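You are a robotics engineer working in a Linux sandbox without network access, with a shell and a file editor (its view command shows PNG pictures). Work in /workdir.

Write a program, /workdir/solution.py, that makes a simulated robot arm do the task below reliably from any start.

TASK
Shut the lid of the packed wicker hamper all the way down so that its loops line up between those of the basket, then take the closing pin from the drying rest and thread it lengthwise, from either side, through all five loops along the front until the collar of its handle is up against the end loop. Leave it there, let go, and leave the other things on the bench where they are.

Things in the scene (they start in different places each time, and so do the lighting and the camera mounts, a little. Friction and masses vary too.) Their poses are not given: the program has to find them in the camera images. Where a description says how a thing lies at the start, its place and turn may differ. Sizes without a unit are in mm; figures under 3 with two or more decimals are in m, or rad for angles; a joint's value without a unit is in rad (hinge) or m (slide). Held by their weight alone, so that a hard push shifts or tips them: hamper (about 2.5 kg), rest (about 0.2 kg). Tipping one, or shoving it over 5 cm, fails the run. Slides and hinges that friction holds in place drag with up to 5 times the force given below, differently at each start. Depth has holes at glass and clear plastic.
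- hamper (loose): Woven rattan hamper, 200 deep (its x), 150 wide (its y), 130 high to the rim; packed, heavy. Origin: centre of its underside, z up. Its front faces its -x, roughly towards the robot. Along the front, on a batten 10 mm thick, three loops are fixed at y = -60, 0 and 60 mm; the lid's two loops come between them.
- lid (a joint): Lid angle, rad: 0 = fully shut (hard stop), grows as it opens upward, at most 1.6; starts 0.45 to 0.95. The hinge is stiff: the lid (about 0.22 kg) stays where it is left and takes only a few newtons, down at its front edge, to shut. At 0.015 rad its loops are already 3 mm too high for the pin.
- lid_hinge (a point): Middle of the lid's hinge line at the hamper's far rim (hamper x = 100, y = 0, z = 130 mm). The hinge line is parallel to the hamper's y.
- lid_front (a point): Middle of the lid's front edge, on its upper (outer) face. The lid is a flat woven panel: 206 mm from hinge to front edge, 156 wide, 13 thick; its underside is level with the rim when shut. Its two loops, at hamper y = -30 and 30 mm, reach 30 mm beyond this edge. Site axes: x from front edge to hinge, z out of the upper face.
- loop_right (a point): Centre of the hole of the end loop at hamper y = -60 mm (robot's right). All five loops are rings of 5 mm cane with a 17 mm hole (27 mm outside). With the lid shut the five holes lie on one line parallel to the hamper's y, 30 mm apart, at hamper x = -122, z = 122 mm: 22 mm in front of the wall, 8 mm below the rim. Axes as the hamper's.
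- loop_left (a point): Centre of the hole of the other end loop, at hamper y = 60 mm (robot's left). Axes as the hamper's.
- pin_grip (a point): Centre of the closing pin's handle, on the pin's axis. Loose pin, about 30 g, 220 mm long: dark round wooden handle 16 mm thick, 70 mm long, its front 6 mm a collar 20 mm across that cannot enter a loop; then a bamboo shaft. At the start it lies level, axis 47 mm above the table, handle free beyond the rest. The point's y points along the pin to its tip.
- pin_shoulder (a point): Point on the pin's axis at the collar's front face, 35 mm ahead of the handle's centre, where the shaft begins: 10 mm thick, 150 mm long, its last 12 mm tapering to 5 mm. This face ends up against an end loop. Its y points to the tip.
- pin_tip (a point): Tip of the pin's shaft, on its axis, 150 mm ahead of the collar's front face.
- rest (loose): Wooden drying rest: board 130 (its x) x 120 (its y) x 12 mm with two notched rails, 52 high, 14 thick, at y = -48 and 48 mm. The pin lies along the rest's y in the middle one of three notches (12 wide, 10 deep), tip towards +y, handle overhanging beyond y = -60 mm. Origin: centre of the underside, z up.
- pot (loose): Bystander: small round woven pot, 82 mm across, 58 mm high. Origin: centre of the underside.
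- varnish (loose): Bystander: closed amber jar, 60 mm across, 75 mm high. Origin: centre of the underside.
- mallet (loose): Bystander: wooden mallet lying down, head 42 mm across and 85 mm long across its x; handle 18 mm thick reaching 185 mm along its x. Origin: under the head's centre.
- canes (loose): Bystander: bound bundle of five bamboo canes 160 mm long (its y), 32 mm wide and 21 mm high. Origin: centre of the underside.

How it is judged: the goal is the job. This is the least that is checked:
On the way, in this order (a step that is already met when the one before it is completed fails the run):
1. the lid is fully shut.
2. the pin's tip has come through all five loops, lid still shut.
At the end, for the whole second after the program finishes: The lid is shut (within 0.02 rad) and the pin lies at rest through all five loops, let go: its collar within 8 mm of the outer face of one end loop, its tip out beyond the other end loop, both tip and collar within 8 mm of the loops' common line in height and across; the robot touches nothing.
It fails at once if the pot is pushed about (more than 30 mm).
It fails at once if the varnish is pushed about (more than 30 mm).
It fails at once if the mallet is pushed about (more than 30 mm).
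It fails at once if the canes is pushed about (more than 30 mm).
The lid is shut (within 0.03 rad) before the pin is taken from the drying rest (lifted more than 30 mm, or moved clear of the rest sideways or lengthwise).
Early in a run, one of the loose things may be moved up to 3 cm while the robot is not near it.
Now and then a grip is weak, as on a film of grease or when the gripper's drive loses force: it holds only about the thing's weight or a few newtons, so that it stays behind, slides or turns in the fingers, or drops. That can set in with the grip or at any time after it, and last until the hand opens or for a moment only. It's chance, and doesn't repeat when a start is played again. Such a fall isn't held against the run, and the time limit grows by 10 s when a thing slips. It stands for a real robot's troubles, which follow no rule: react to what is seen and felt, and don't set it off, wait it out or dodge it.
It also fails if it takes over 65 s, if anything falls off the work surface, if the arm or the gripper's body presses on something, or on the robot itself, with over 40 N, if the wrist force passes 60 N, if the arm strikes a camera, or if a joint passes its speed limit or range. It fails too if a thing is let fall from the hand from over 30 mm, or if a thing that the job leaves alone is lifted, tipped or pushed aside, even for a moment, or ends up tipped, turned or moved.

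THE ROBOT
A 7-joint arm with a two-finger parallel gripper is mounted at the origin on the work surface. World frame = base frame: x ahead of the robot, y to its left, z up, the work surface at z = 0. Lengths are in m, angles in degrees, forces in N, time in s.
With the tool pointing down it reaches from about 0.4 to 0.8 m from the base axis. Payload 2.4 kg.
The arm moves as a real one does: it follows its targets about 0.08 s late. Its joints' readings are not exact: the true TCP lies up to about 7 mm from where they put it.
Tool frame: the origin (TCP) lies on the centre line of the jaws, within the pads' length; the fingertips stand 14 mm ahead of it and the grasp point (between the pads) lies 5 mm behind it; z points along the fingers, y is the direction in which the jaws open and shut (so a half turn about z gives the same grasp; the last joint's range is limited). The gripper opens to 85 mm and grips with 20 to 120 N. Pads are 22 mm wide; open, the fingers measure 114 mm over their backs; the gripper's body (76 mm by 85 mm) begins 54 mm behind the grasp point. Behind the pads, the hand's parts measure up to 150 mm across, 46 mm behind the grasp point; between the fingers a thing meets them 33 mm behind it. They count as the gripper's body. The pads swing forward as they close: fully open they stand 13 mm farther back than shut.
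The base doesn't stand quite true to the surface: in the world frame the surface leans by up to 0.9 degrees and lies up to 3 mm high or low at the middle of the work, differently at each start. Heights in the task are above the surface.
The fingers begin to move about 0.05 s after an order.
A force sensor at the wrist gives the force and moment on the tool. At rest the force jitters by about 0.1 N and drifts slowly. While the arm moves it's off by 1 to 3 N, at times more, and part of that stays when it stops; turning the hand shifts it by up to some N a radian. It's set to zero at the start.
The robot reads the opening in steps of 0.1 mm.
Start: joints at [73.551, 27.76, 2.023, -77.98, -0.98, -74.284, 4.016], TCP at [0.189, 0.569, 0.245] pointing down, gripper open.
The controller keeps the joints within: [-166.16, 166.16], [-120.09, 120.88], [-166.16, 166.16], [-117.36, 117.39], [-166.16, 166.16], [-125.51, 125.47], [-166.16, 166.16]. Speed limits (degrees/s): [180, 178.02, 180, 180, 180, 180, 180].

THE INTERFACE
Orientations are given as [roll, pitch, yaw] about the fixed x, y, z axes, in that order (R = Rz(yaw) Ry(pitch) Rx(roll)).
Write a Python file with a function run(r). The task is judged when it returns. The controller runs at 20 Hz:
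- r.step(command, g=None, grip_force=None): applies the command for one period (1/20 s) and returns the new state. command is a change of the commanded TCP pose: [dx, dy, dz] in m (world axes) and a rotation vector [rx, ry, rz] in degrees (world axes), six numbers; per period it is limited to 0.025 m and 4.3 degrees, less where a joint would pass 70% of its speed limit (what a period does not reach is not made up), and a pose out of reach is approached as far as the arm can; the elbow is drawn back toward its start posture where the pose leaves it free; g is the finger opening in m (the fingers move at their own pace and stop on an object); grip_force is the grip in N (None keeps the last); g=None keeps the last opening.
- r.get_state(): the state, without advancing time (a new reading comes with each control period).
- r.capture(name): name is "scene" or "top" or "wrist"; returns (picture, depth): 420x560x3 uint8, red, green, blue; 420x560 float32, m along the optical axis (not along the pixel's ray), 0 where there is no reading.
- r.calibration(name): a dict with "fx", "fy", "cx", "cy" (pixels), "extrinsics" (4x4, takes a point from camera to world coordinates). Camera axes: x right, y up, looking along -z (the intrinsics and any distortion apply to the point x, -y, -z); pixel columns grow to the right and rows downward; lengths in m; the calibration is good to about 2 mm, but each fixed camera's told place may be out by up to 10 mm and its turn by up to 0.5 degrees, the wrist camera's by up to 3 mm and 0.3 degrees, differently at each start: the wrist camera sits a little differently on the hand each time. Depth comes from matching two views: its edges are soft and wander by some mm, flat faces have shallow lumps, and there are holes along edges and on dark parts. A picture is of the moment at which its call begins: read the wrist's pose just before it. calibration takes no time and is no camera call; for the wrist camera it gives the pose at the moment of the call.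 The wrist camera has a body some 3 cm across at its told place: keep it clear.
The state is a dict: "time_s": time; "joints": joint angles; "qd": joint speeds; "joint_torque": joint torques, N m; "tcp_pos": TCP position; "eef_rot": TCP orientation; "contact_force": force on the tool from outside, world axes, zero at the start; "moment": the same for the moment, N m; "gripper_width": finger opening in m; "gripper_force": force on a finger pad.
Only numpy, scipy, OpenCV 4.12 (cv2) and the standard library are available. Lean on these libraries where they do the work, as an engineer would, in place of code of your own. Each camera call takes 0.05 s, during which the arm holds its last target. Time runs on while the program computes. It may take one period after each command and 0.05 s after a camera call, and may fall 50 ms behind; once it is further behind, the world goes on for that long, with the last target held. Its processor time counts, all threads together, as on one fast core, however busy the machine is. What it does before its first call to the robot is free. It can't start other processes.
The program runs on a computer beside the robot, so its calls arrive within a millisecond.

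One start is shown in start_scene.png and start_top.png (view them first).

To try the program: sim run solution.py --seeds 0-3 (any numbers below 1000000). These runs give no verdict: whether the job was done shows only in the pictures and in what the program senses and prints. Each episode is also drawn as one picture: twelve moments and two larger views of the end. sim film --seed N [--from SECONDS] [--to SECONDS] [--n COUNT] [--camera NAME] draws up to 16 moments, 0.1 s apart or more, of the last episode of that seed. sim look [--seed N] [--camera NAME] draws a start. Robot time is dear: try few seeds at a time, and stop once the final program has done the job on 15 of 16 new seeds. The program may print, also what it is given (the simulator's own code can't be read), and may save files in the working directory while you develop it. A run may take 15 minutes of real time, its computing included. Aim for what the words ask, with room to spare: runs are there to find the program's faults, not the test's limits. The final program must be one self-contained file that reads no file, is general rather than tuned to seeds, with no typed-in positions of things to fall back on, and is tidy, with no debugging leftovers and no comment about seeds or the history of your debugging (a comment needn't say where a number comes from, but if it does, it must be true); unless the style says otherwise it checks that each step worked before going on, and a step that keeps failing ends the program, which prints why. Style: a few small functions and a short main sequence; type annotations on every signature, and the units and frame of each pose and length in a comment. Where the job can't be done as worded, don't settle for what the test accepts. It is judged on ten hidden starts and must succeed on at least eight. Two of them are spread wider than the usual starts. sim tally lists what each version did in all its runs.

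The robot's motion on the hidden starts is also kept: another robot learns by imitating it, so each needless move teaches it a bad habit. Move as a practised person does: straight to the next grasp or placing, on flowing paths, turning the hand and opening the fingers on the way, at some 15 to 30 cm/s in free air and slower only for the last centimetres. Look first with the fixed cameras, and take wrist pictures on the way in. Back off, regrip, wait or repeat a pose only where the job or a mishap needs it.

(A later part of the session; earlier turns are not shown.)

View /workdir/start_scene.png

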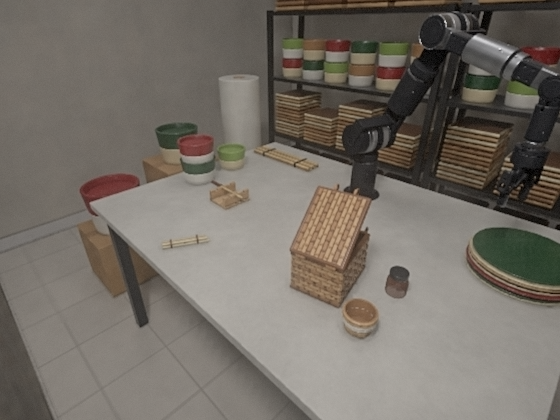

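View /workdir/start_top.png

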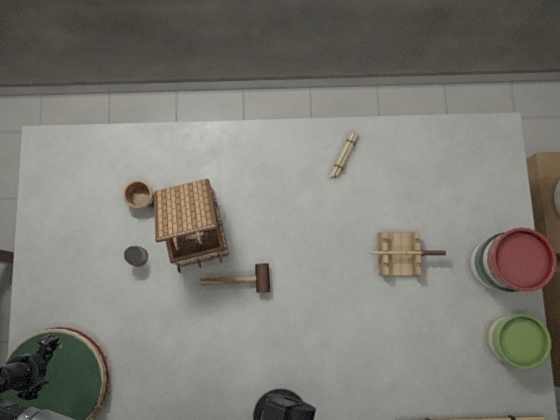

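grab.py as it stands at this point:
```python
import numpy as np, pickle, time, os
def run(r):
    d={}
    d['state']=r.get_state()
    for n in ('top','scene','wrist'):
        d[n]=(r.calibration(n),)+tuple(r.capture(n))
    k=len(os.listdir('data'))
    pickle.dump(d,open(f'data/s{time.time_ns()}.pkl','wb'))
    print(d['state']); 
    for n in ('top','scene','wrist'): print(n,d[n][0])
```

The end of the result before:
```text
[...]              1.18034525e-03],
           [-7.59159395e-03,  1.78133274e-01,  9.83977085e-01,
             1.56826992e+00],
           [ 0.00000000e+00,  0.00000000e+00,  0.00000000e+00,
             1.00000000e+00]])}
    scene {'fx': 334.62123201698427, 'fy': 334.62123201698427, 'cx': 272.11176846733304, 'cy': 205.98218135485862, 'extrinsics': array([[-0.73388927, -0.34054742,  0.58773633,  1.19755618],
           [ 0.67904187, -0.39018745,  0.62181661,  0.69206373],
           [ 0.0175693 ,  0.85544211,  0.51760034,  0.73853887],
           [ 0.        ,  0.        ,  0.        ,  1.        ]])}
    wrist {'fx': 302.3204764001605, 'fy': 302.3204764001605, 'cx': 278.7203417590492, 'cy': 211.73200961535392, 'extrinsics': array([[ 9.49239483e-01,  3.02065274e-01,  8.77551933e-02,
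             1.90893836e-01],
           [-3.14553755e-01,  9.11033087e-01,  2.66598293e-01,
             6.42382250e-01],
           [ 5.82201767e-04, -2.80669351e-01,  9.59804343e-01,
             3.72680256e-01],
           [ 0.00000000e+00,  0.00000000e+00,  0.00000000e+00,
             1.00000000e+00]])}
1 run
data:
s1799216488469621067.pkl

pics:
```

```bash
cd /workdir; sim run grab.py --seeds 1-11 | grep -E "seed|'top'|run"; ls data pics; cat > m.py <<'E'
import pickle,glob,cv2,numpy as np
fs=sorted(glob.glob('data/s*.pkl'))
for n in ('top','scene','wrist'):
    ims=[pickle.load(open(f,'rb'))[n][1][...,::-1] for f in fs]
    cv2.imwrite(f'{n}.png',np.vstack([np.hstack(ims[i:i+3]) for i in range(0,12,3)]))
E
python3 m.py
```

```text
seed 1: ran (1.45 s)
seed 2: ran (1.45 s)
seed 3: ran (1.45 s)
seed 4: ran (1.45 s)
seed 5: ran (1.45 s)
seed 6: ran (1.45 s)
seed 7: ran (1.45 s)
seed 8: ran (1.45 s)
seed 9: ran (1.45 s)
seed 10: ran (1.45 s)
seed 11: ran (1.45 s)
11 run
data:
s1799216488469621067.pkl
s1799216508666969888.pkl
s1799216508777893658.pkl
s1799216508913308636.pkl
s1799216509083286002.pkl
s1799216521046145157.pkl
s1799216521797464967.pkl
s1799216522074883424.pkl
s1799216522493384063.pkl
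s1799216533059728349.pkl
s1799216533059889818.pkl
s1799216533853003380.pkl

pics:
```

View /workdir/top.png

View /workdir/scene.png

View /workdir/wrist.png

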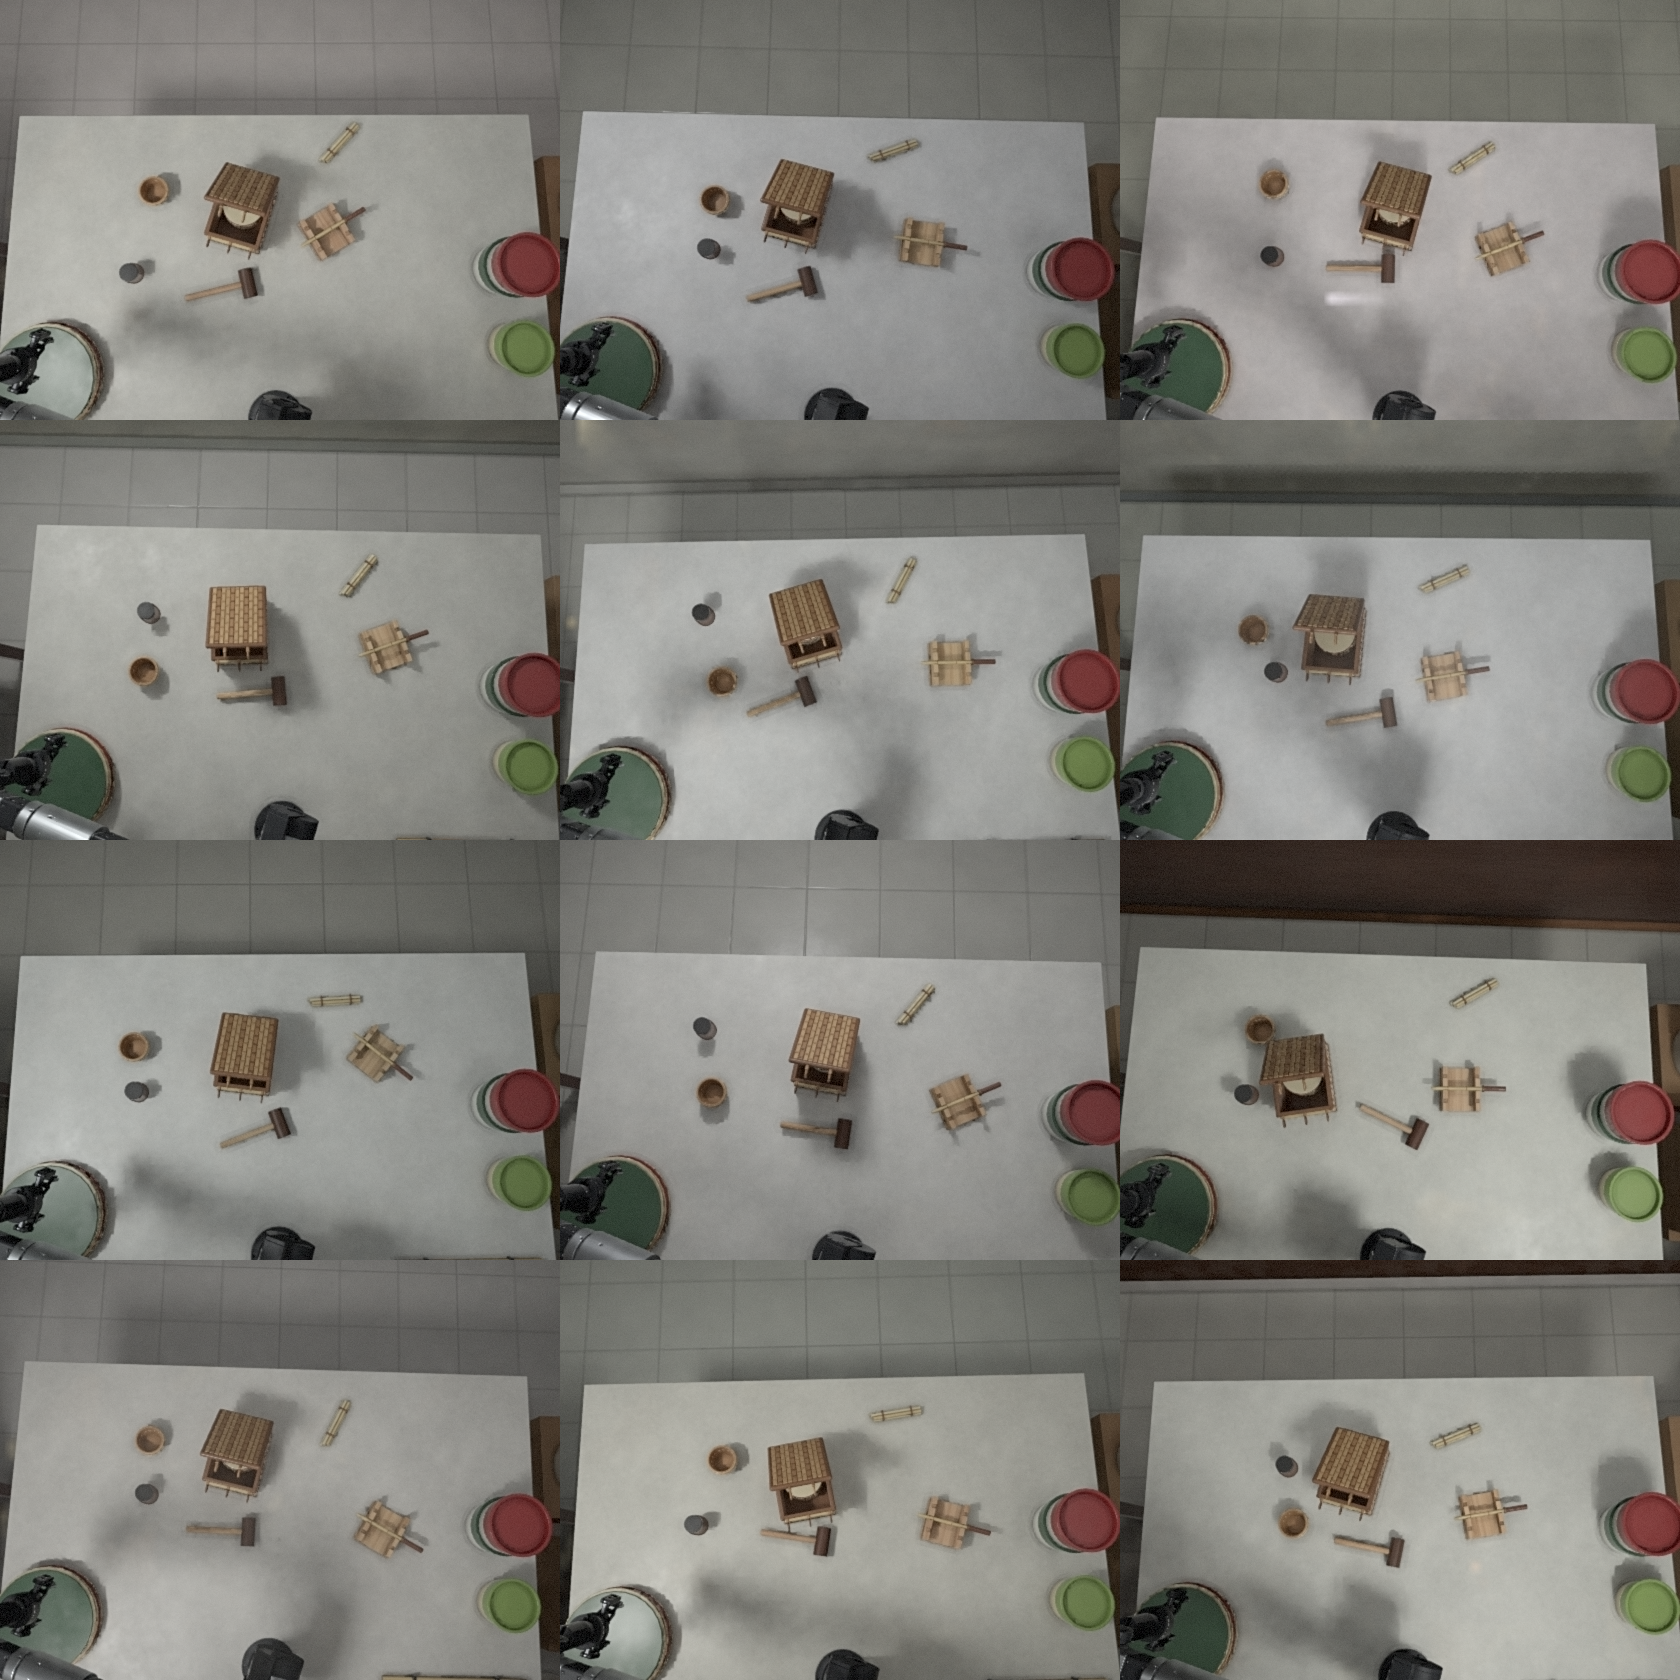

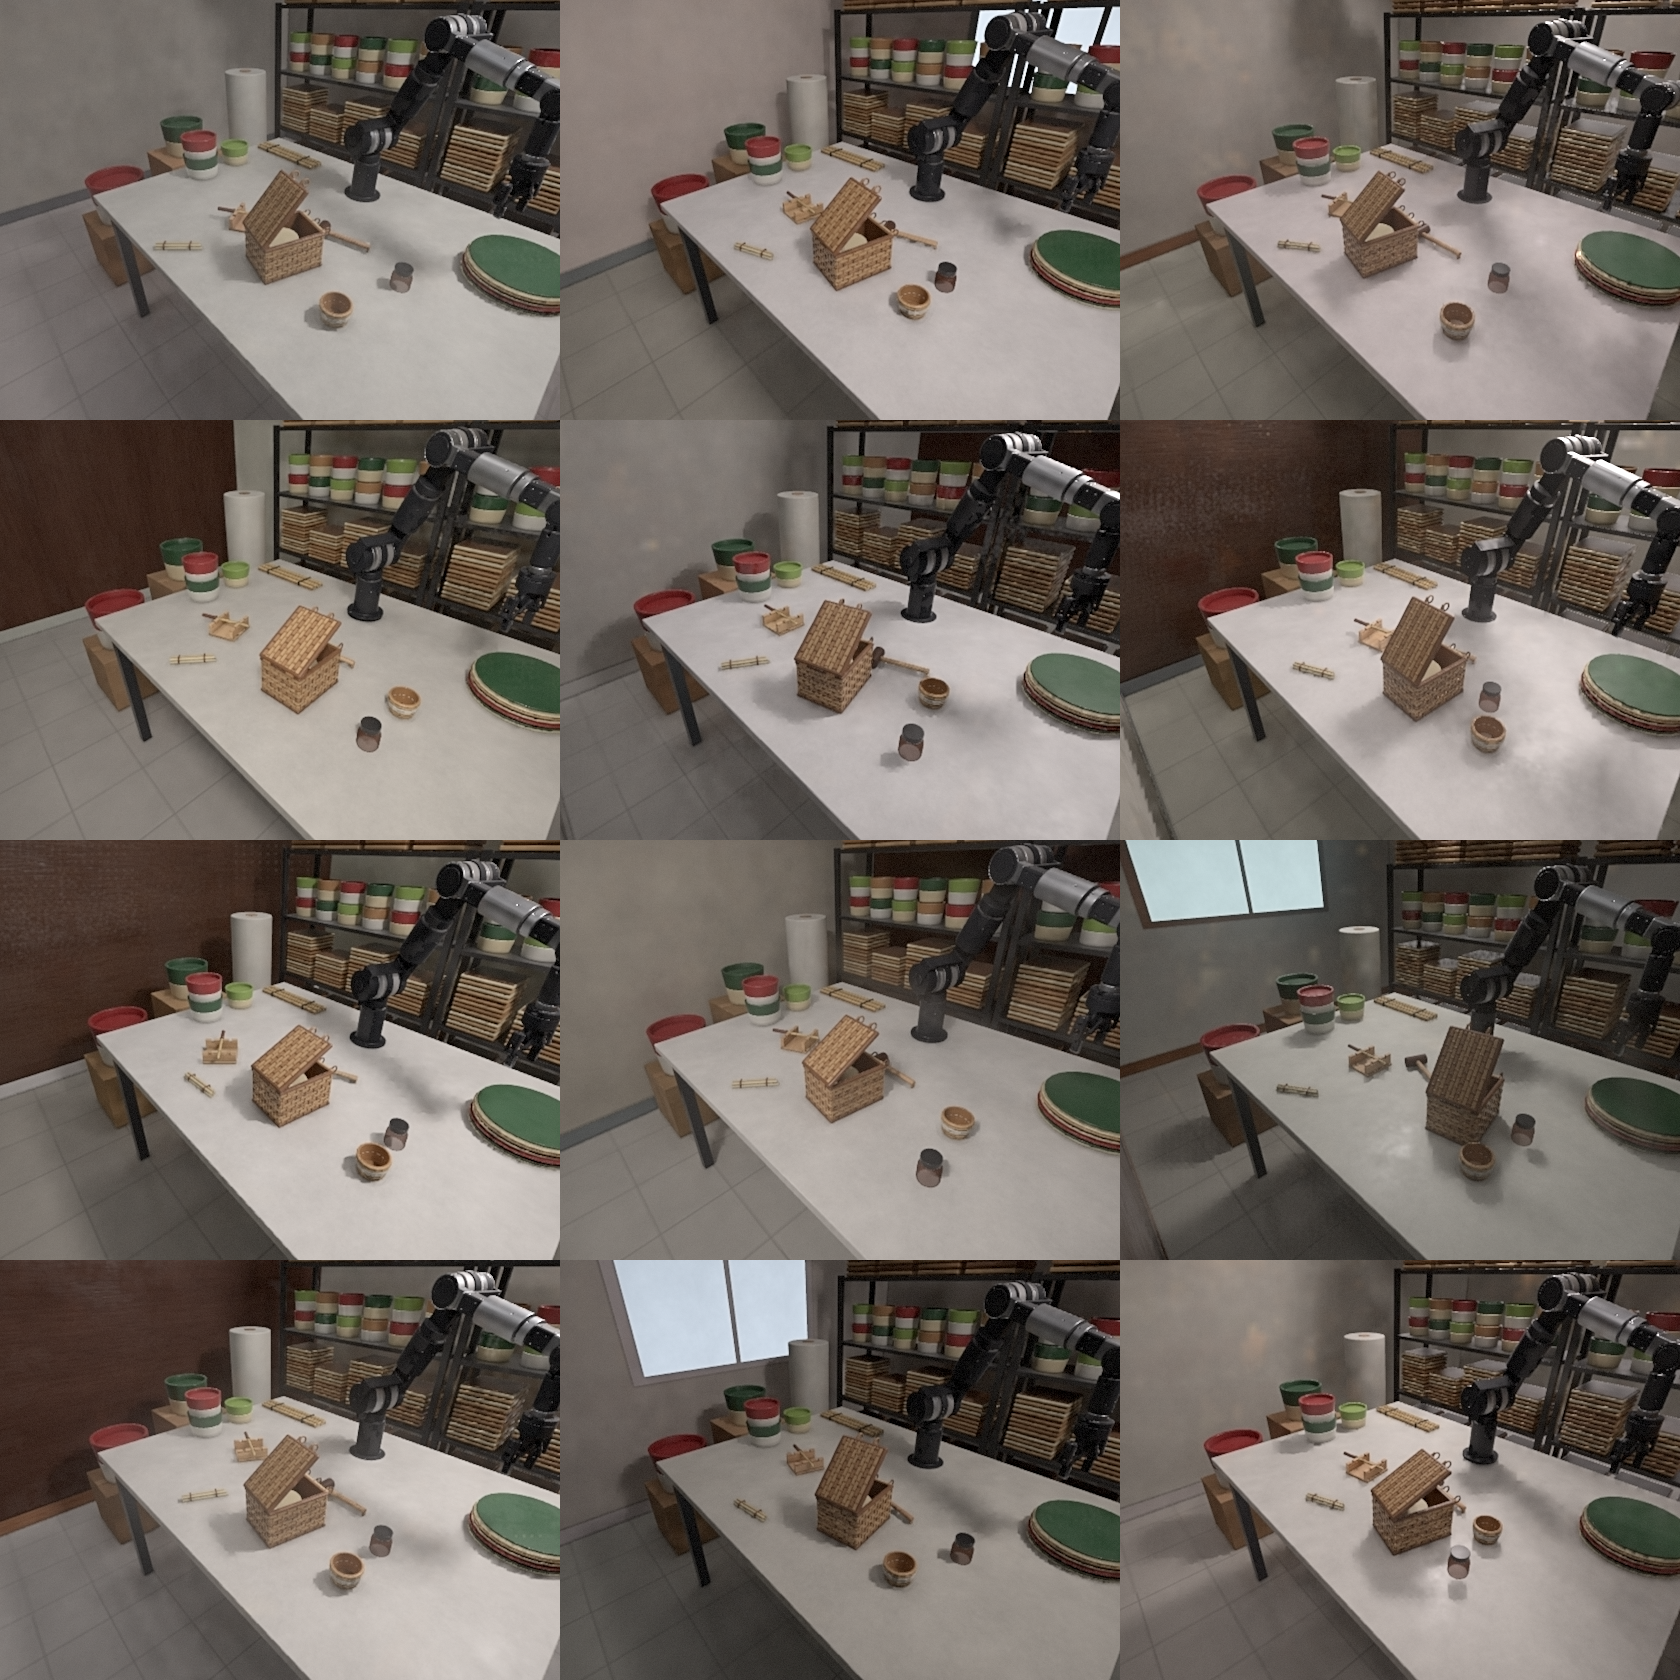

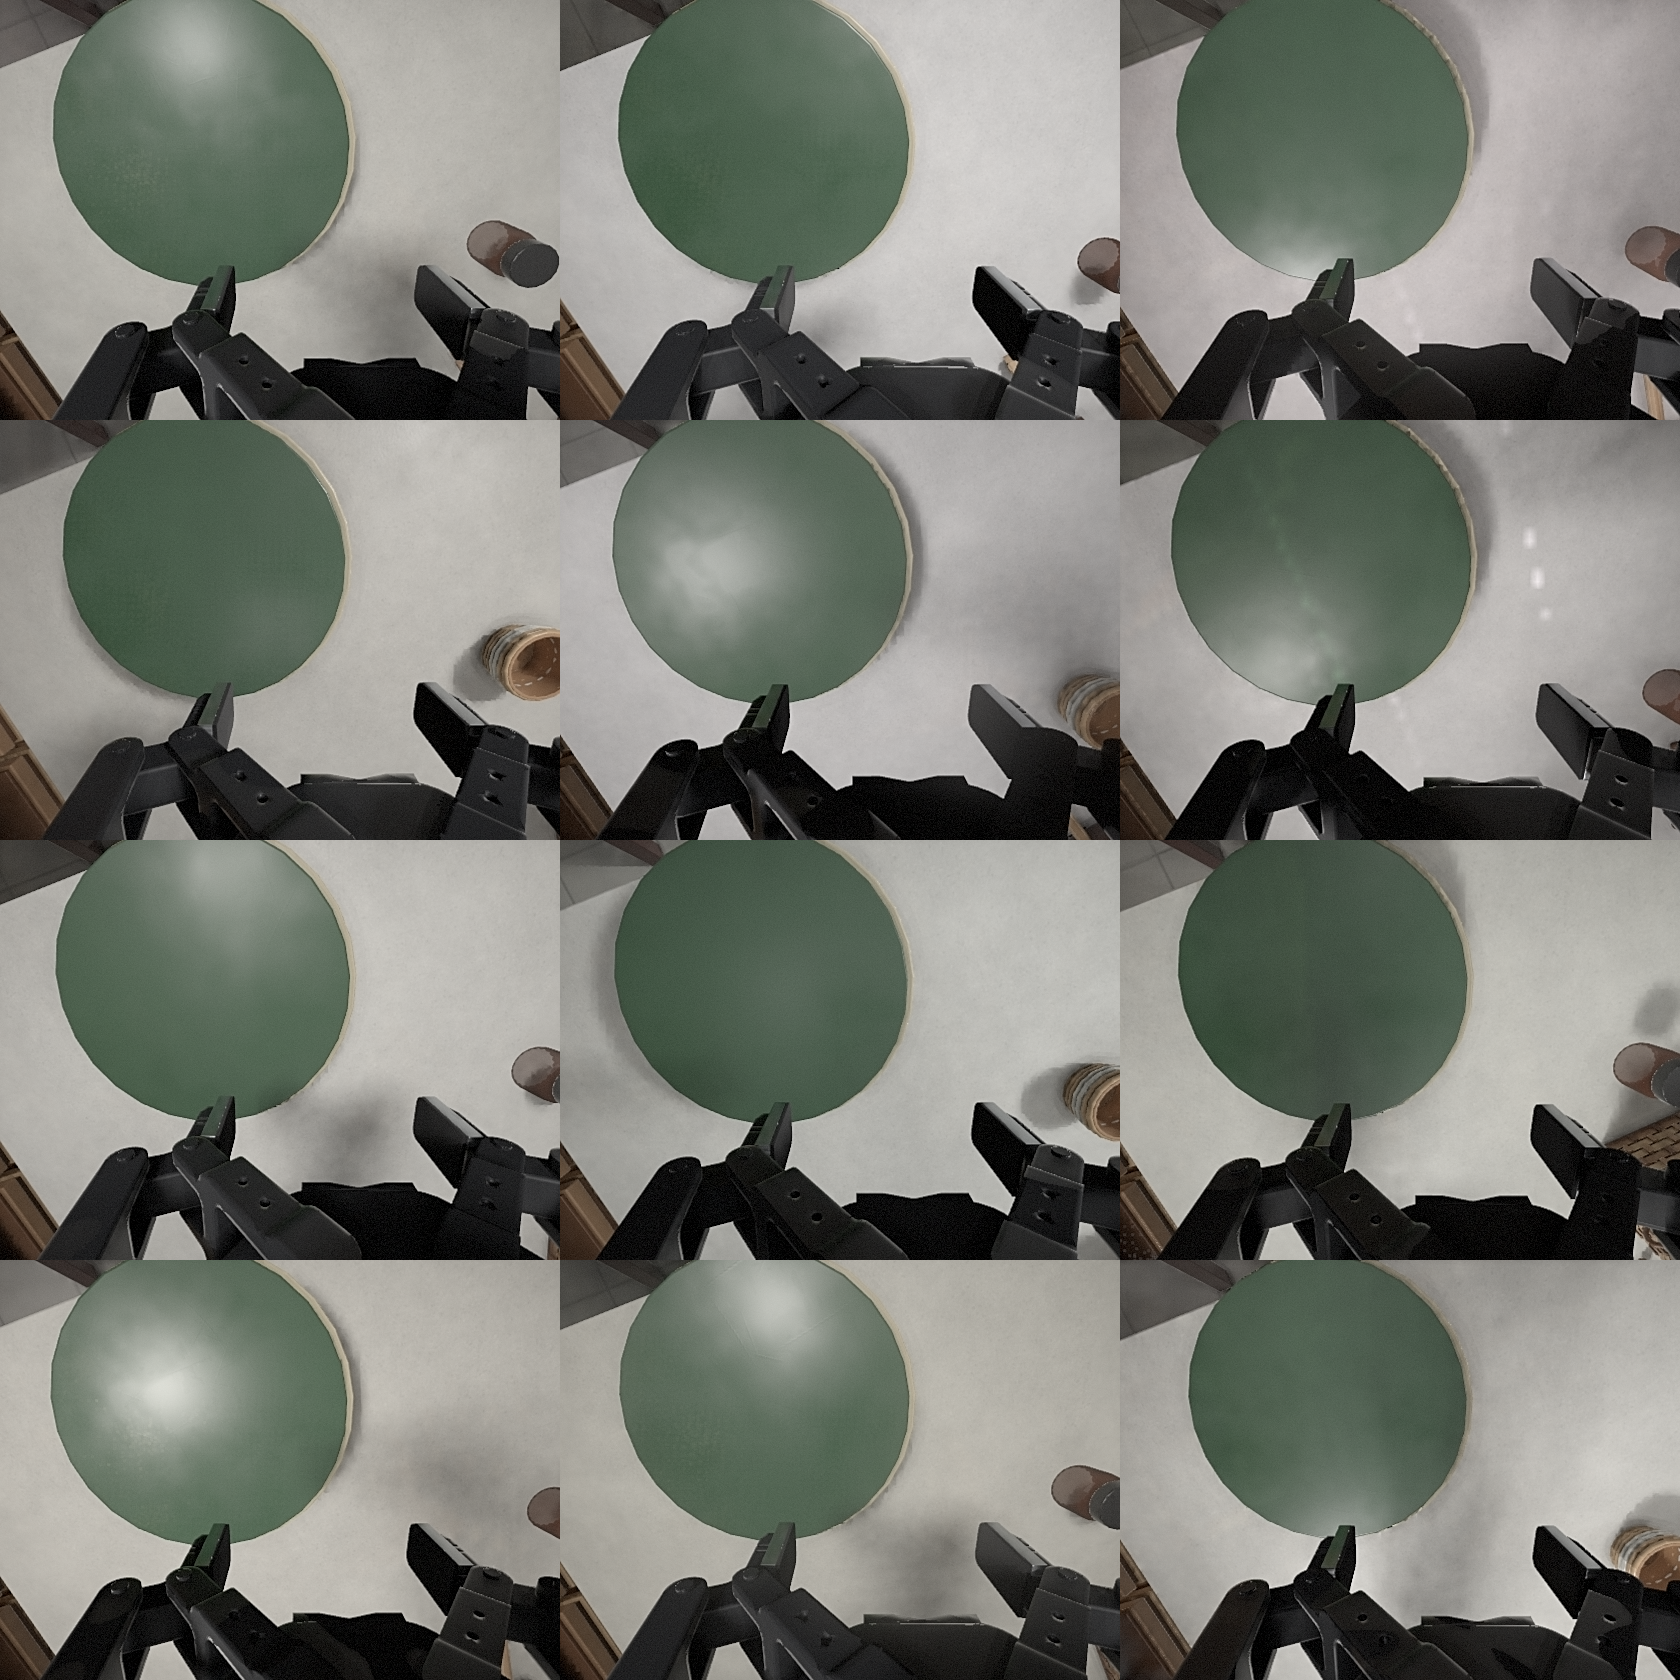

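```bash
cd /workdir; cat > u.py <<'E'
import pickle,glob,cv2,numpy as np
from scipy.spatial.transform import Rotation as Ro
np.set_printoptions(precision=4,suppress=True,linewidth=160)
def cloud(c,d):
    v,u=np.indices(d.shape)
    p=np.stack([(u-c['cx'])/c['fx']*d,-(v-c['cy'])/c['fy']*d,-d],-1)
    E=c['extrinsics'];return p@E[:3,:3].T+E[:3,3]
def col(z,a,b,ok=None):
    im=cv2.applyColorMap(np.clip((z-a)/(b-a)*255,0,255).astype(np.uint8),cv2.COLORMAP_TURBO)
    if ok is not None: im[~ok]=0
    return im
D=[pickle.load(open(f,'rb')) for f in sorted(glob.glob('data/s*.pkl'))]
E
cat > a.py <<'E'
from u import *
rows=[]
for i in (0,8):
    c,im,d=D[i]['top'];P=cloud(c,d)
    s=np.s_[110:330,110:450]
    rows.append(np.hstack([cv2.resize(x[s],None,fx=2.6,fy=2.6,interpolation=cv2.INTER_NEAREST) for x in (im[...,::-1],col(P[...,2],-.02,.15,d>0))]))
cv2.imwrite('a.png',np.vstack(rows))
r=[]
for n,a in (('top',.02),('scene',.02),('wrist',.01)):
    c,im,d=D[0][n];P=cloud(c,d); r.append(col(P[...,2],-a,a,d>0))
r.append(col(d,0.05,.2,d>0))
cv2.imwrite('b.png',np.vstack([np.hstack(r[:2]),np.hstack(r[2:])]))
for x in D:
    s=x['state'];R=Ro.from_euler('xyz',s['eef_rot'],degrees=True).as_matrix();E=x['wrist'][0]['extrinsics']
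    print(R.T@(E[:3,3]-s['tcp_pos']),Ro.from_matrix(R.T@E[:3,:3]).as_euler('xyz',degrees=True),[round(x['wrist'][0][k],1) for k in('fx','cx','cy')],x['wrist'][2][x['wrist'][2]>0].min())
E
python3 a.py
```

View /workdir/a.png

View /workdir/b.png

```text
[ 0.0701 -0.0213 -0.1278] [163.7571   0.0355  89.9616] [302.3, 278.7, 211.7] 0.05481705
[ 0.0701 -0.0213 -0.1279] [163.7576   0.0354  89.962 ] [302.3, 278.7, 211.7] 0.055748757
[ 0.0701 -0.0213 -0.1278] [163.7564   0.0355  89.9619] [302.3, 278.7, 211.7] 0.05192845
[ 0.0701 -0.0213 -0.1279] [163.7577   0.0356  89.9617] [302.3, 278.7, 211.7] 0.052513372
[ 0.0701 -0.0213 -0.1278] [163.7565   0.0355  89.9618] [302.3, 278.7, 211.7] 0.05363426
[ 0.0701 -0.0213 -0.1278] [163.7562   0.0354  89.9617] [302.3, 278.7, 211.7] 0.05291805
[ 0.0701 -0.0213 -0.1278] [163.7572   0.0355  89.962 ] [302.3, 278.7, 211.7] 0.050578635
[ 0.0701 -0.0213 -0.1278] [163.7573   0.0355  89.9616] [302.3, 278.7, 211.7] 0.052555054
[ 0.0701 -0.0213 -0.1278] [163.7567   0.0355  89.9614] [302.3, 278.7, 211.7] 0.05347249
[ 0.0701 -0.0213 -0.1278] [163.7571   0.0355  89.9618] [302.3, 278.7, 211.7] 0.054948352
[ 0.0701 -0.0213 -0.1279] [163.7573   0.0354  89.9621] [302.3, 278.7, 211.7] 0.053456802
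[ 0.0701 -0.0213 -0.1278] [163.7566   0.0355  89.9617] [302.3, 278.7, 211.7] 0.055335768
```

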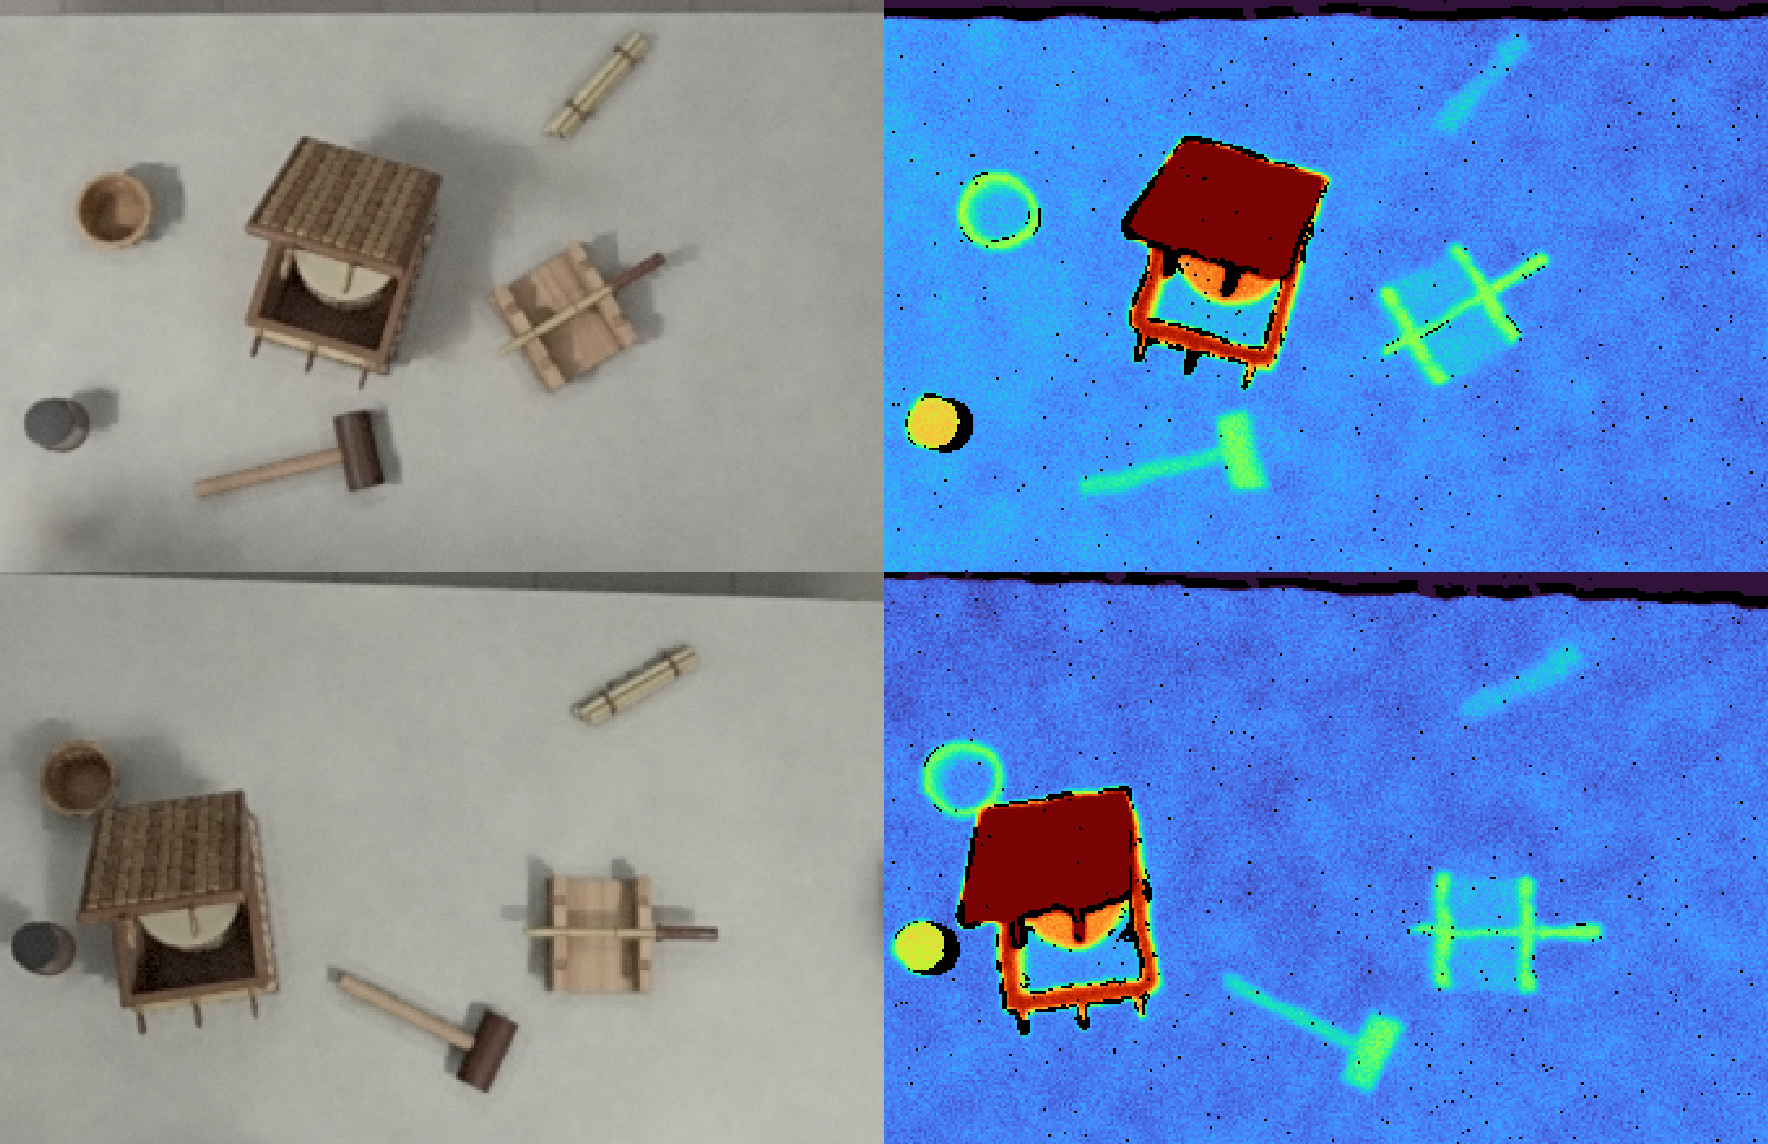

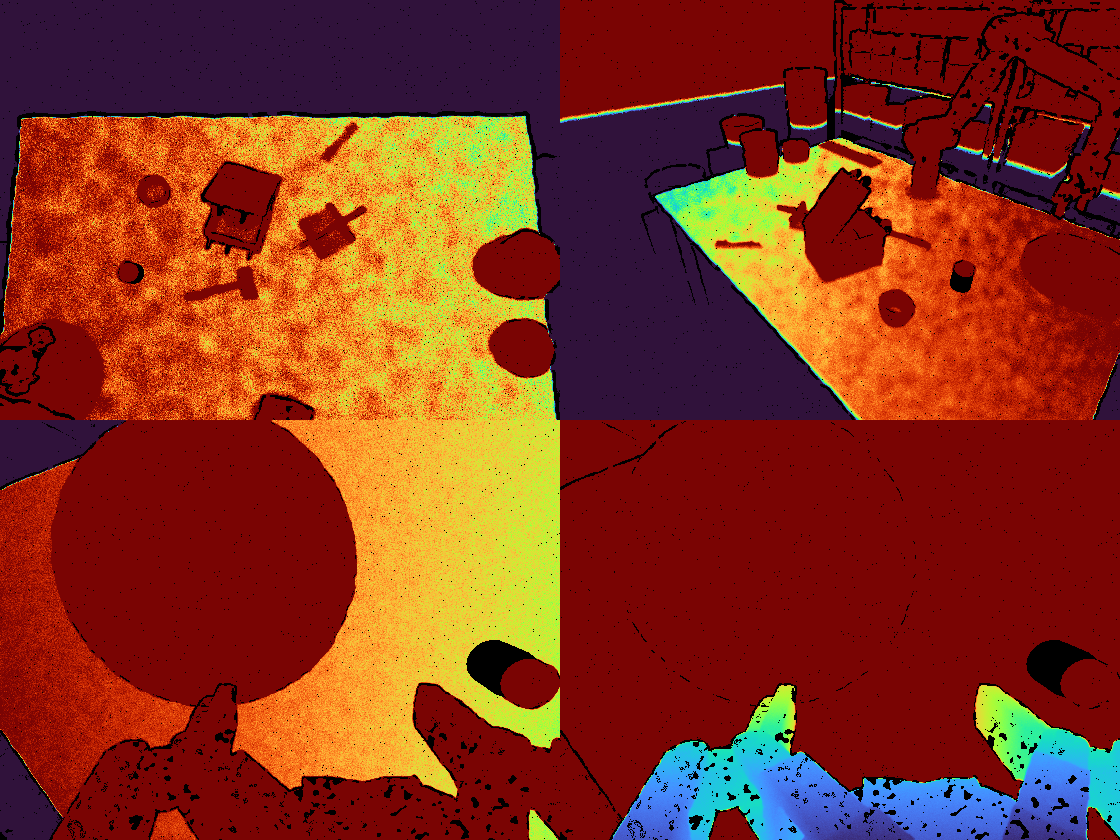

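```bash
cd /workdir; cat > a.py <<'E'
from u import *
T=[];T2=[]
for x in D:
    c,im,d=x['top'];P=cloud(c,d)
    ok=(d>0)&(abs(P[...,2])<.03)&(P[...,0]>.25)&(P[...,0]<.9)&(abs(P[...,1])<.55)
    q=P[ok][::5]
    k=np.ones(len(q),bool)
    for t in (.015,.008,.008):
        A=np.c_[q[:,:2],np.ones(len(q))];w=np.linalg.lstsq(A[k],q[k,2],rcond=None)[0];k=abs(A@w-q[:,2])<t
    h=P[...,2]-P[...,:2]@w[:2]-w[2]
    m=(d>0)&(h>.15)&(P[...,0]>.35)&(abs(P[...,1])<.5)
    L=P[m];k=np.ones(len(L),bool)
    for t in (.015,.008,.005):
        c0=L[k].mean(0);n=np.linalg.svd(L[k]-c0,full_matrices=False)[2][2];n*=np.sign(n[2]);k=abs((L-c0)@n)<t
    f=im.astype(float)+1
    red=(f[...,0]-f[...,1])/f.sum(-1)
    m=(d>0)&(h>.03)&(h<.07)&(P[...,1]<-.05)&(P[...,1]>-.55)&(P[...,0]>.3)
    v,u=np.nonzero(m);v0,u0=int(np.median(v)),int(np.median(u))
    s=np.s_[v0-45:v0+45,u0-45:u0+65]
    T.append(cv2.resize(np.hstack([im[s][...,::-1],col(red[s],0,.2)]),None,fx=2.7,fy=2.7,interpolation=cv2.INTER_NEAREST))
    print(w,'lid',c0,np.arccos(n[2]).round(3),np.degrees(np.arctan2(n[1],n[0])).round(1),P[v0,u0])
cv2.imwrite('a.png',np.vstack([np.hstack(T[i:i+3]) for i in range(0,12,3)]))
E
python3 a.py
```

View /workdir/a.png

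```text
[-0.003   0.0102  0.0123] lid [0.6216 0.0858 0.244 ] 0.851 -15.8 [ 0.5396 -0.16    0.0492]
[ 0.0065  0.012  -0.0021] lid [0.6317 0.1017 0.2254] 0.743 -15.3 [ 0.5141 -0.2894  0.0311]
[-0.0127 -0.0022  0.0026] lid [0.6216 0.0159 0.2174] 0.757 -14.0 [ 0.4929 -0.3199  0.0381]
[ 0.012  -0.0012 -0.0058] lid [0.579  0.1277 0.1988] 0.483 3.0 [ 0.5389 -0.3314  0.0451]
[-0.0154  0.0065 -0.0022] lid [0.6157 0.1103 0.199 ] 0.614 15.3 [ 0.488  -0.3525  0.0327]
[-0.0109 -0.0037  0.0131] lid [0.6084 0.1649 0.2456] 0.925 -5.6 [ 0.4704 -0.1812  0.0508]
[-0.0016  0.0124 -0.0036] lid [0.5711 0.0837 0.1921] 0.467 -9.8 [ 0.5628 -0.3105  0.0354]
[ 0.0118  0.0109 -0.0055] lid [0.5882 0.0505 0.2103] 0.601 -11.0 [ 0.4628 -0.3579  0.0324]
[-0.0057 -0.0013  0.0088] lid [0.5359 0.2567 0.2389] 0.878 10.8 [ 0.4688 -0.1599  0.0577]
[-0.0132  0.0119  0.006 ] lid [0.628  0.1021 0.2191] 0.714 -12.9 [ 0.3963 -0.3397  0.0369]
[-0.0105 -0.0062  0.0038] lid [0.5981 0.1103 0.2266] 0.811 11.3 [ 0.4443 -0.3443  0.0401]
[-0.0009 -0.0056 -0.0041] lid [0.581  0.1428 0.1947] 0.52 -16.7 [ 0.4562 -0.2606  0.0491]
```

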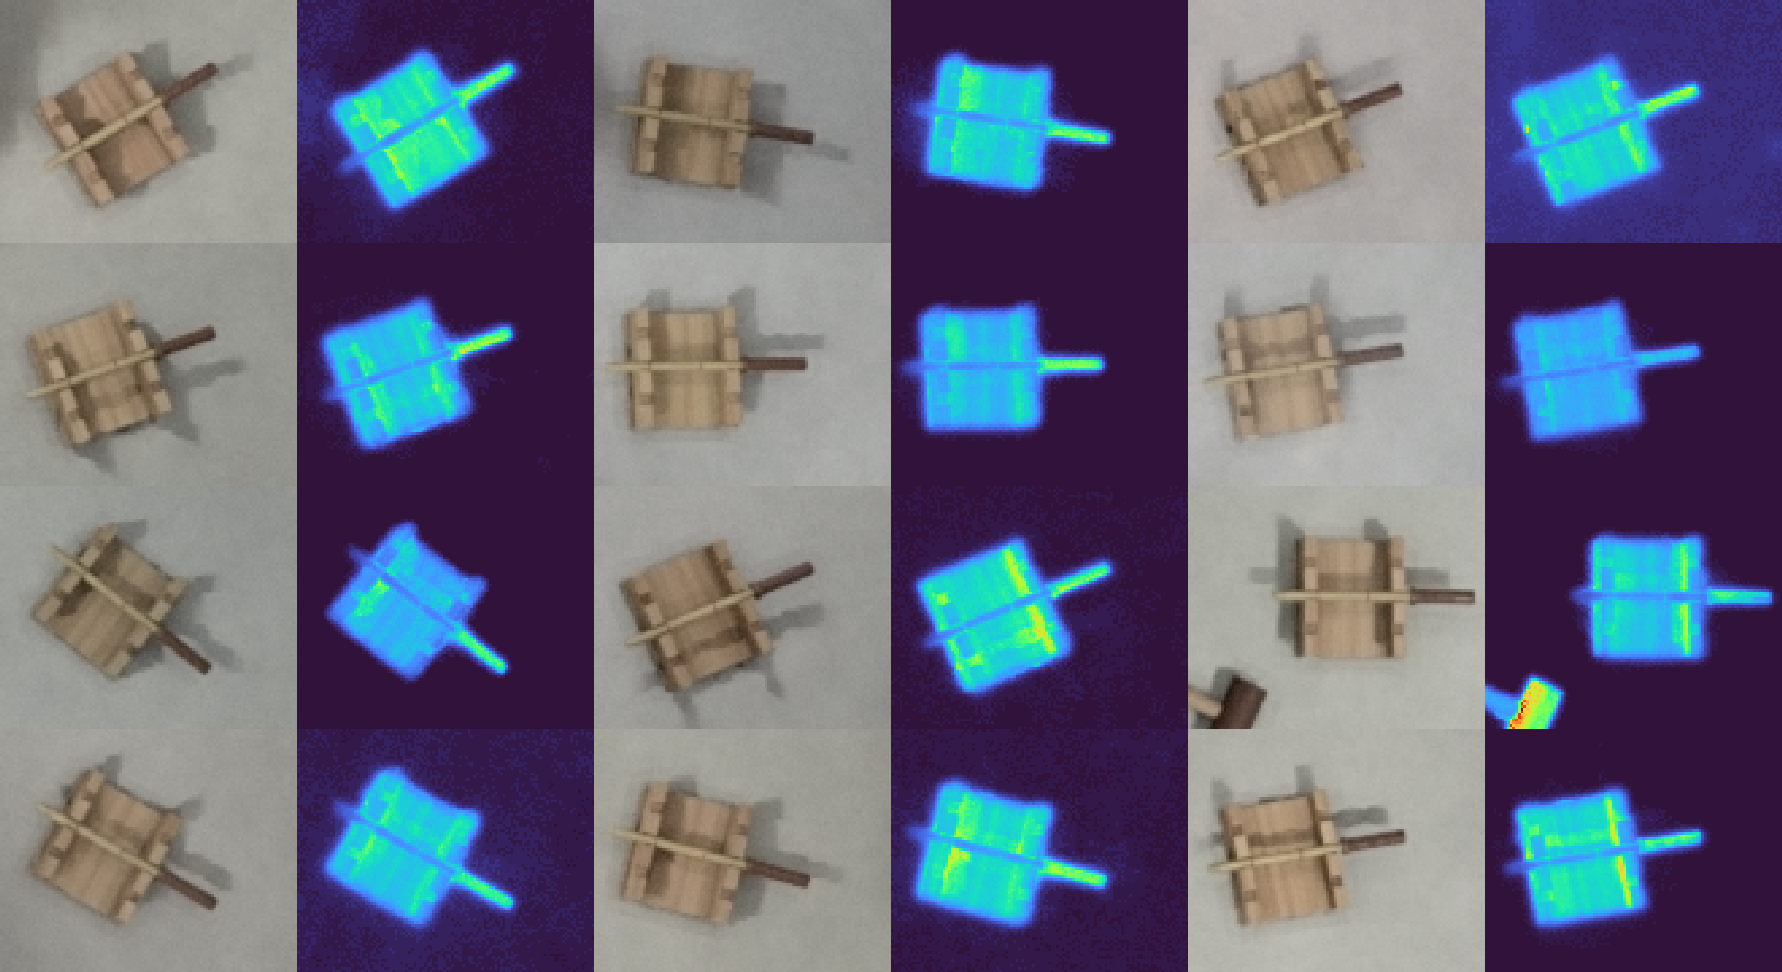

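```bash
cd /workdir; cat > rec.py <<'E'

# ---- development recorder ----
import pickle as _pk, time as _tm, traceback as _tb
class _Rec:
    def __init__(s, r): s.r=r; s.log=[]; s.pics=[]
    def step(s,c,g=None,grip_force=None):
        st=s.r.step(c,g,grip_force); s.log.append(dict(st,cmd=np.array(c),g=g)); return st
    def get_state(s): return s.r.get_state()
    def calibration(s,n): return s.r.calibration(n)
    def capture(s,n):
        st=s.r.get_state(); c=s.r.calibration(n); p=s.r.capture(n); s.pics.append((n,st,c)+tuple(p)); return p
_run=run
def run(r):
    x=_Rec(r)
    try: _run(x)
    except Exception: print(_tb.format_exc())
    if globals().get('FINAL_PICS',True):
        for n in ('wrist','top','scene'): x.capture(n)
    f=f'data/r{_tm.time_ns()//1000%10**10}.pkl'; print('saved',f)
    _pk.dump((x.log,x.pics),open(f,'wb'))
E
cat > ex.py <<'E'
import cv2, numpy as np
from scipy.interpolate import CubicSpline
from scipy.spatial.transform import Rotation as Ro
np.set_printoptions(precision=4,suppress=True,linewidth=160)
DT=.05
def cloud(c,d):
    v,u=np.indices(d.shape)
    p=np.stack([(u-c['cx'])/c['fx']*d,-(v-c['cy'])/c['fy']*d,-d],-1)
    E=c['extrinsics'];return p@E[:3,:3].T+E[:3,3]
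def coarse(c,im,d):
    P=cloud(c,d)
    ok=(d>0)&(abs(P[...,2])<.03)&(P[...,0]>.25)&(P[...,0]<.9)&(abs(P[...,1])<.55)
    q=P[ok][::15];k=np.ones(len(q),bool)
    for t in (.015,.008,.008):
        A=np.c_[q[:,:2],np.ones(len(q))];w=np.linalg.lstsq(A[k],q[k,2],rcond=None)[0];k=abs(A@w-q[:,2])<t
    P[...,2]-=P[...,:2]@w[:2]+w[2];h=P[...,2]
    m=(d>0)&(h>.135)&(P[...,0]>.35)&(abs(P[...,1])<.5)
    L=P[m];k=L[:,2]>.15
    for t in (.015,.008,.007):
        c0=L[k].mean(0);n=np.linalg.svd(L[k]-c0,full_matrices=False)[2][2];n*=np.sign(n[2]);k=abs((L-c0)@n)<t
    a=np.arccos(n[2]);yaw=np.arctan2(n[1],n[0]);ex=np.array([np.cos(yaw),np.sin(yaw),0]);ey=np.array([-ex[1],ex[0],0])
    hy=np.percentile(L[k]@ey,[3,97]).mean()
    hx=(n@c0-.013-n[2]*.13)/np.sin(a)
    hinge=hx*ex+hy*ey+[0,0,.13]
    f=im/np.median(im[ok],0); R,G,B=f.transpose(2,0,1)
    m=((R-G)>1.7*(G-B))&((R-G)>.025*(R+G+B))&(G<.7)&(h<.07)&(d>0)&(h>-.02)
    n_,lab,st,_=cv2.connectedComponentsWithStats(m.astype(np.uint8))
    for i in range(1,n_):
        if st[i,4]<50: continue
        q=P[lab==i];c1=q.mean(0);_,s,V=np.linalg.svd(q[:,:2]-c1[:2],full_matrices=False);s=s/np.sqrt(len(q))*12**.5
        if .055<s[0]<.09 and s[1]<.026: pin=(c1,V[0]*np.sign(V[0][1]));print(s)
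    return hinge,yaw,a,pin
def rot(p): return Ro.from_euler('xyz',[180,p[4],p[3]],degrees=True)
class Arm:
    def __init__(s,r):
        s.r=r;s.st=r.get_state();s.p=np.r_[s.st['tcp_pos'],s.st['eef_rot'][2],0];s.R=Ro.from_euler('xyz',s.st['eef_rot'],degrees=True)
    def to(s,p,g=None,f=None):
        R=rot(p);s.st=s.r.step(np.r_[p[:3]-s.p[:3],(R*s.R.inv()).as_rotvec(degrees=True)],g,f);s.p=np.array(p,float);s.R=R
    def move(s,p,v=.2,g=None,f=None):
        p=np.array(p,float);a=s.p.copy();T=max(np.linalg.norm(p[:3]-a[:3])/v,abs(p[3]-a[3])/45,abs(p[4]-a[4])/45,.3);n=int(T/DT)+1
        for i in range(1,n+1): s.to(a+(p-a)*(1-np.cos(np.pi*i/n))/2,g,f)
    def wait(s,n,g=None,f=None):
        for i in range(n): s.to(s.p,g,f)
def run(r):
    hinge,yaw,a,(pc,pd)=coarse(r.calibration('top'),*r.capture('top'));print(hinge,yaw,a,pc,pd)
    A=Arm(r);ex=np.array([np.cos(yaw),np.sin(yaw),0]);ey=np.array([-ex[1],ex[0],0]);ez=np.array([0,0,1.]);Y=90+np.degrees(yaw)
    def on(a,lift=0): return np.r_[hinge+.184*(-np.cos(a)*ex+np.sin(a)*ez)+(.013+.006+lift)*(np.sin(a)*ex+np.cos(a)*ez)+.008*ez-.02*ey,Y,0]
    A.move(on(a)+[0,.05,.1,0,0],g=0);r.capture('wrist');A.move(on(a,.02));r.capture('wrist')
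    while a>-.08:
        a-=.02 if a>.1 else .004
        A.to(on(a))
        if a<.1 and A.st['contact_force'][2]>25: break
    A.wait(6);print(a,A.p,A.st);r.capture('wrist')
    A.move(A.p+[0,0,.02,0,0]);r.capture('wrist')
    A.move(np.r_[hinge-.222*ex-.06*ey+.06*ez,Y,0],g=.04);r.capture('wrist');A.wait(5);r.capture('wrist')
    A.move(np.r_[hinge-.222*ex-.13*ey+.09*ez,Y,0],g=.04);r.capture('wrist')
    PY=np.degrees(np.arctan2(pd[1],pd[0]))
    A.move(np.r_[pc[:2],.2,PY,0]);r.capture('wrist');r.capture('top');r.capture('scene')
    A.move(np.r_[pc[:2],.11,PY,0]);A.wait(5);r.capture('wrist');print(A.p,A.st)
    A.move(np.r_[pc[:2]-.005*pd,.045,PY,0]);A.wait(3);r.capture('wrist');A.wait(12,0,60);r.capture('wrist')
    A.move(A.p+[0,0,.08,0,0]);r.capture('wrist')
    A.move(np.r_[hinge-.222*ex-.29*ey-.01*ez,Y,0]);A.wait(5);r.capture('wrist');print(A.p,A.st)
E
cat ex.py rec.py > dev.py; sim run dev.py --seeds 0; ls pics
```

```text
seed 0: ran (15.55 s)
  peaks (forces smoothed over 0.04 s; joint_speed as a share of its limit): {'wrist_N': 37.78, 'joint_speed': 0.4}
  printed:
    [0.0618 0.0196]
    [0.6913 0.0665 0.13  ] -0.2690426625563128 0.8528965034108269 [ 0.584  -0.2338  0.0375] [-0.4801  0.8772]
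    -0.007103496589173634 [ 0.5084  0.0961  0.1557 74.585   0.    ] {'time_s': 7.25, 'joints': array([ 17.5624,  23.6685,  -3.9352, -97.9844,   1.8831, -58.3734, -61.6025]), 'qd': array([-0.2457, -0.074 ,  0.2534, -0.162 , -0.1514,  0.0855,  0.1094]), 'joint_torque': array([ -2.2345, -15.8775,   3.2259,   3.0478,  -0.1328,   2.9942,   0.1575]), 'tcp_pos': array([0.5089, 0.0965, 0.1589]), 'eef_rot': array([179.9797,  -0.0397,  74.608 ]), 'contact_force': array([-9.7896, -1.8728, 35.4345]), 'moment': array([-0.3474,  1.8202,  0.0087]), 'gripper_force': 17.741616541716212, 'gripper_width': -0.0}
    [  0.584   -0.2338   0.11   118.6924   0.    ] {'time_s': 11.05, 'joints': array([ -19.261 ,   38.4411,    0.9876,  -81.1754,   -0.6508,  -60.4769, -136.8839]), 'qd': array([-0.0319, -0.5145,  0.0385,  0.0826, -0.3114,  0.205 ,  0.3662]), 'joint_torque': array([ -1.429 , -43.9993,  -1.9548,  13.9168,  -1.3091,   0.4423,   0.139 ]), 'tcp_pos': array([ 0.5841, -0.2328,  0.1102]), 'eef_rot': array([-179.9755,   -0.0967,  118.7529]), 'contact_force': array([-1.0587, -0.1563,  0.0146]), 'moment': array([0.0124, 0.0439, 0.0028]), 'gripper_force': 0.0, 'gripper_width': 0.04004}
    [ 0.4002 -0.1541  0.12   74.585   0.    ] {'time_s': 14.05, 'joints': array([  -5.0263,   19.361 ,  -13.4823, -112.3873,    5.9524,  -49.0003,  -96.2736]), 'qd': array([-0.0931,  0.0591,  0.0887,  0.4654,  0.1448, -0.1757,  0.1397]), 'joint_torque': array([  0.6926, -20.3584,  -5.0527,  13.7496,   0.1965,   0.4674,   0.1714]), 'tcp_pos': array([ 0.3996, -0.1534,  0.1199]), 'eef_rot': array([-179.9028,   -0.06  ,   74.6158]), 'contact_force': array([-0.2951,  0.3005, -0.3203]), 'moment': array([-0.0199,  0.0106, -0.0083]), 'gripper_force': 58.26606631278992, 'gripper_width': 0.013935999999999999}
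    saved data/r6786922706.pkl
seed 0 drawn, picture: /workdir/pics/film_13_0.png
1 run
film_13_0.png
```

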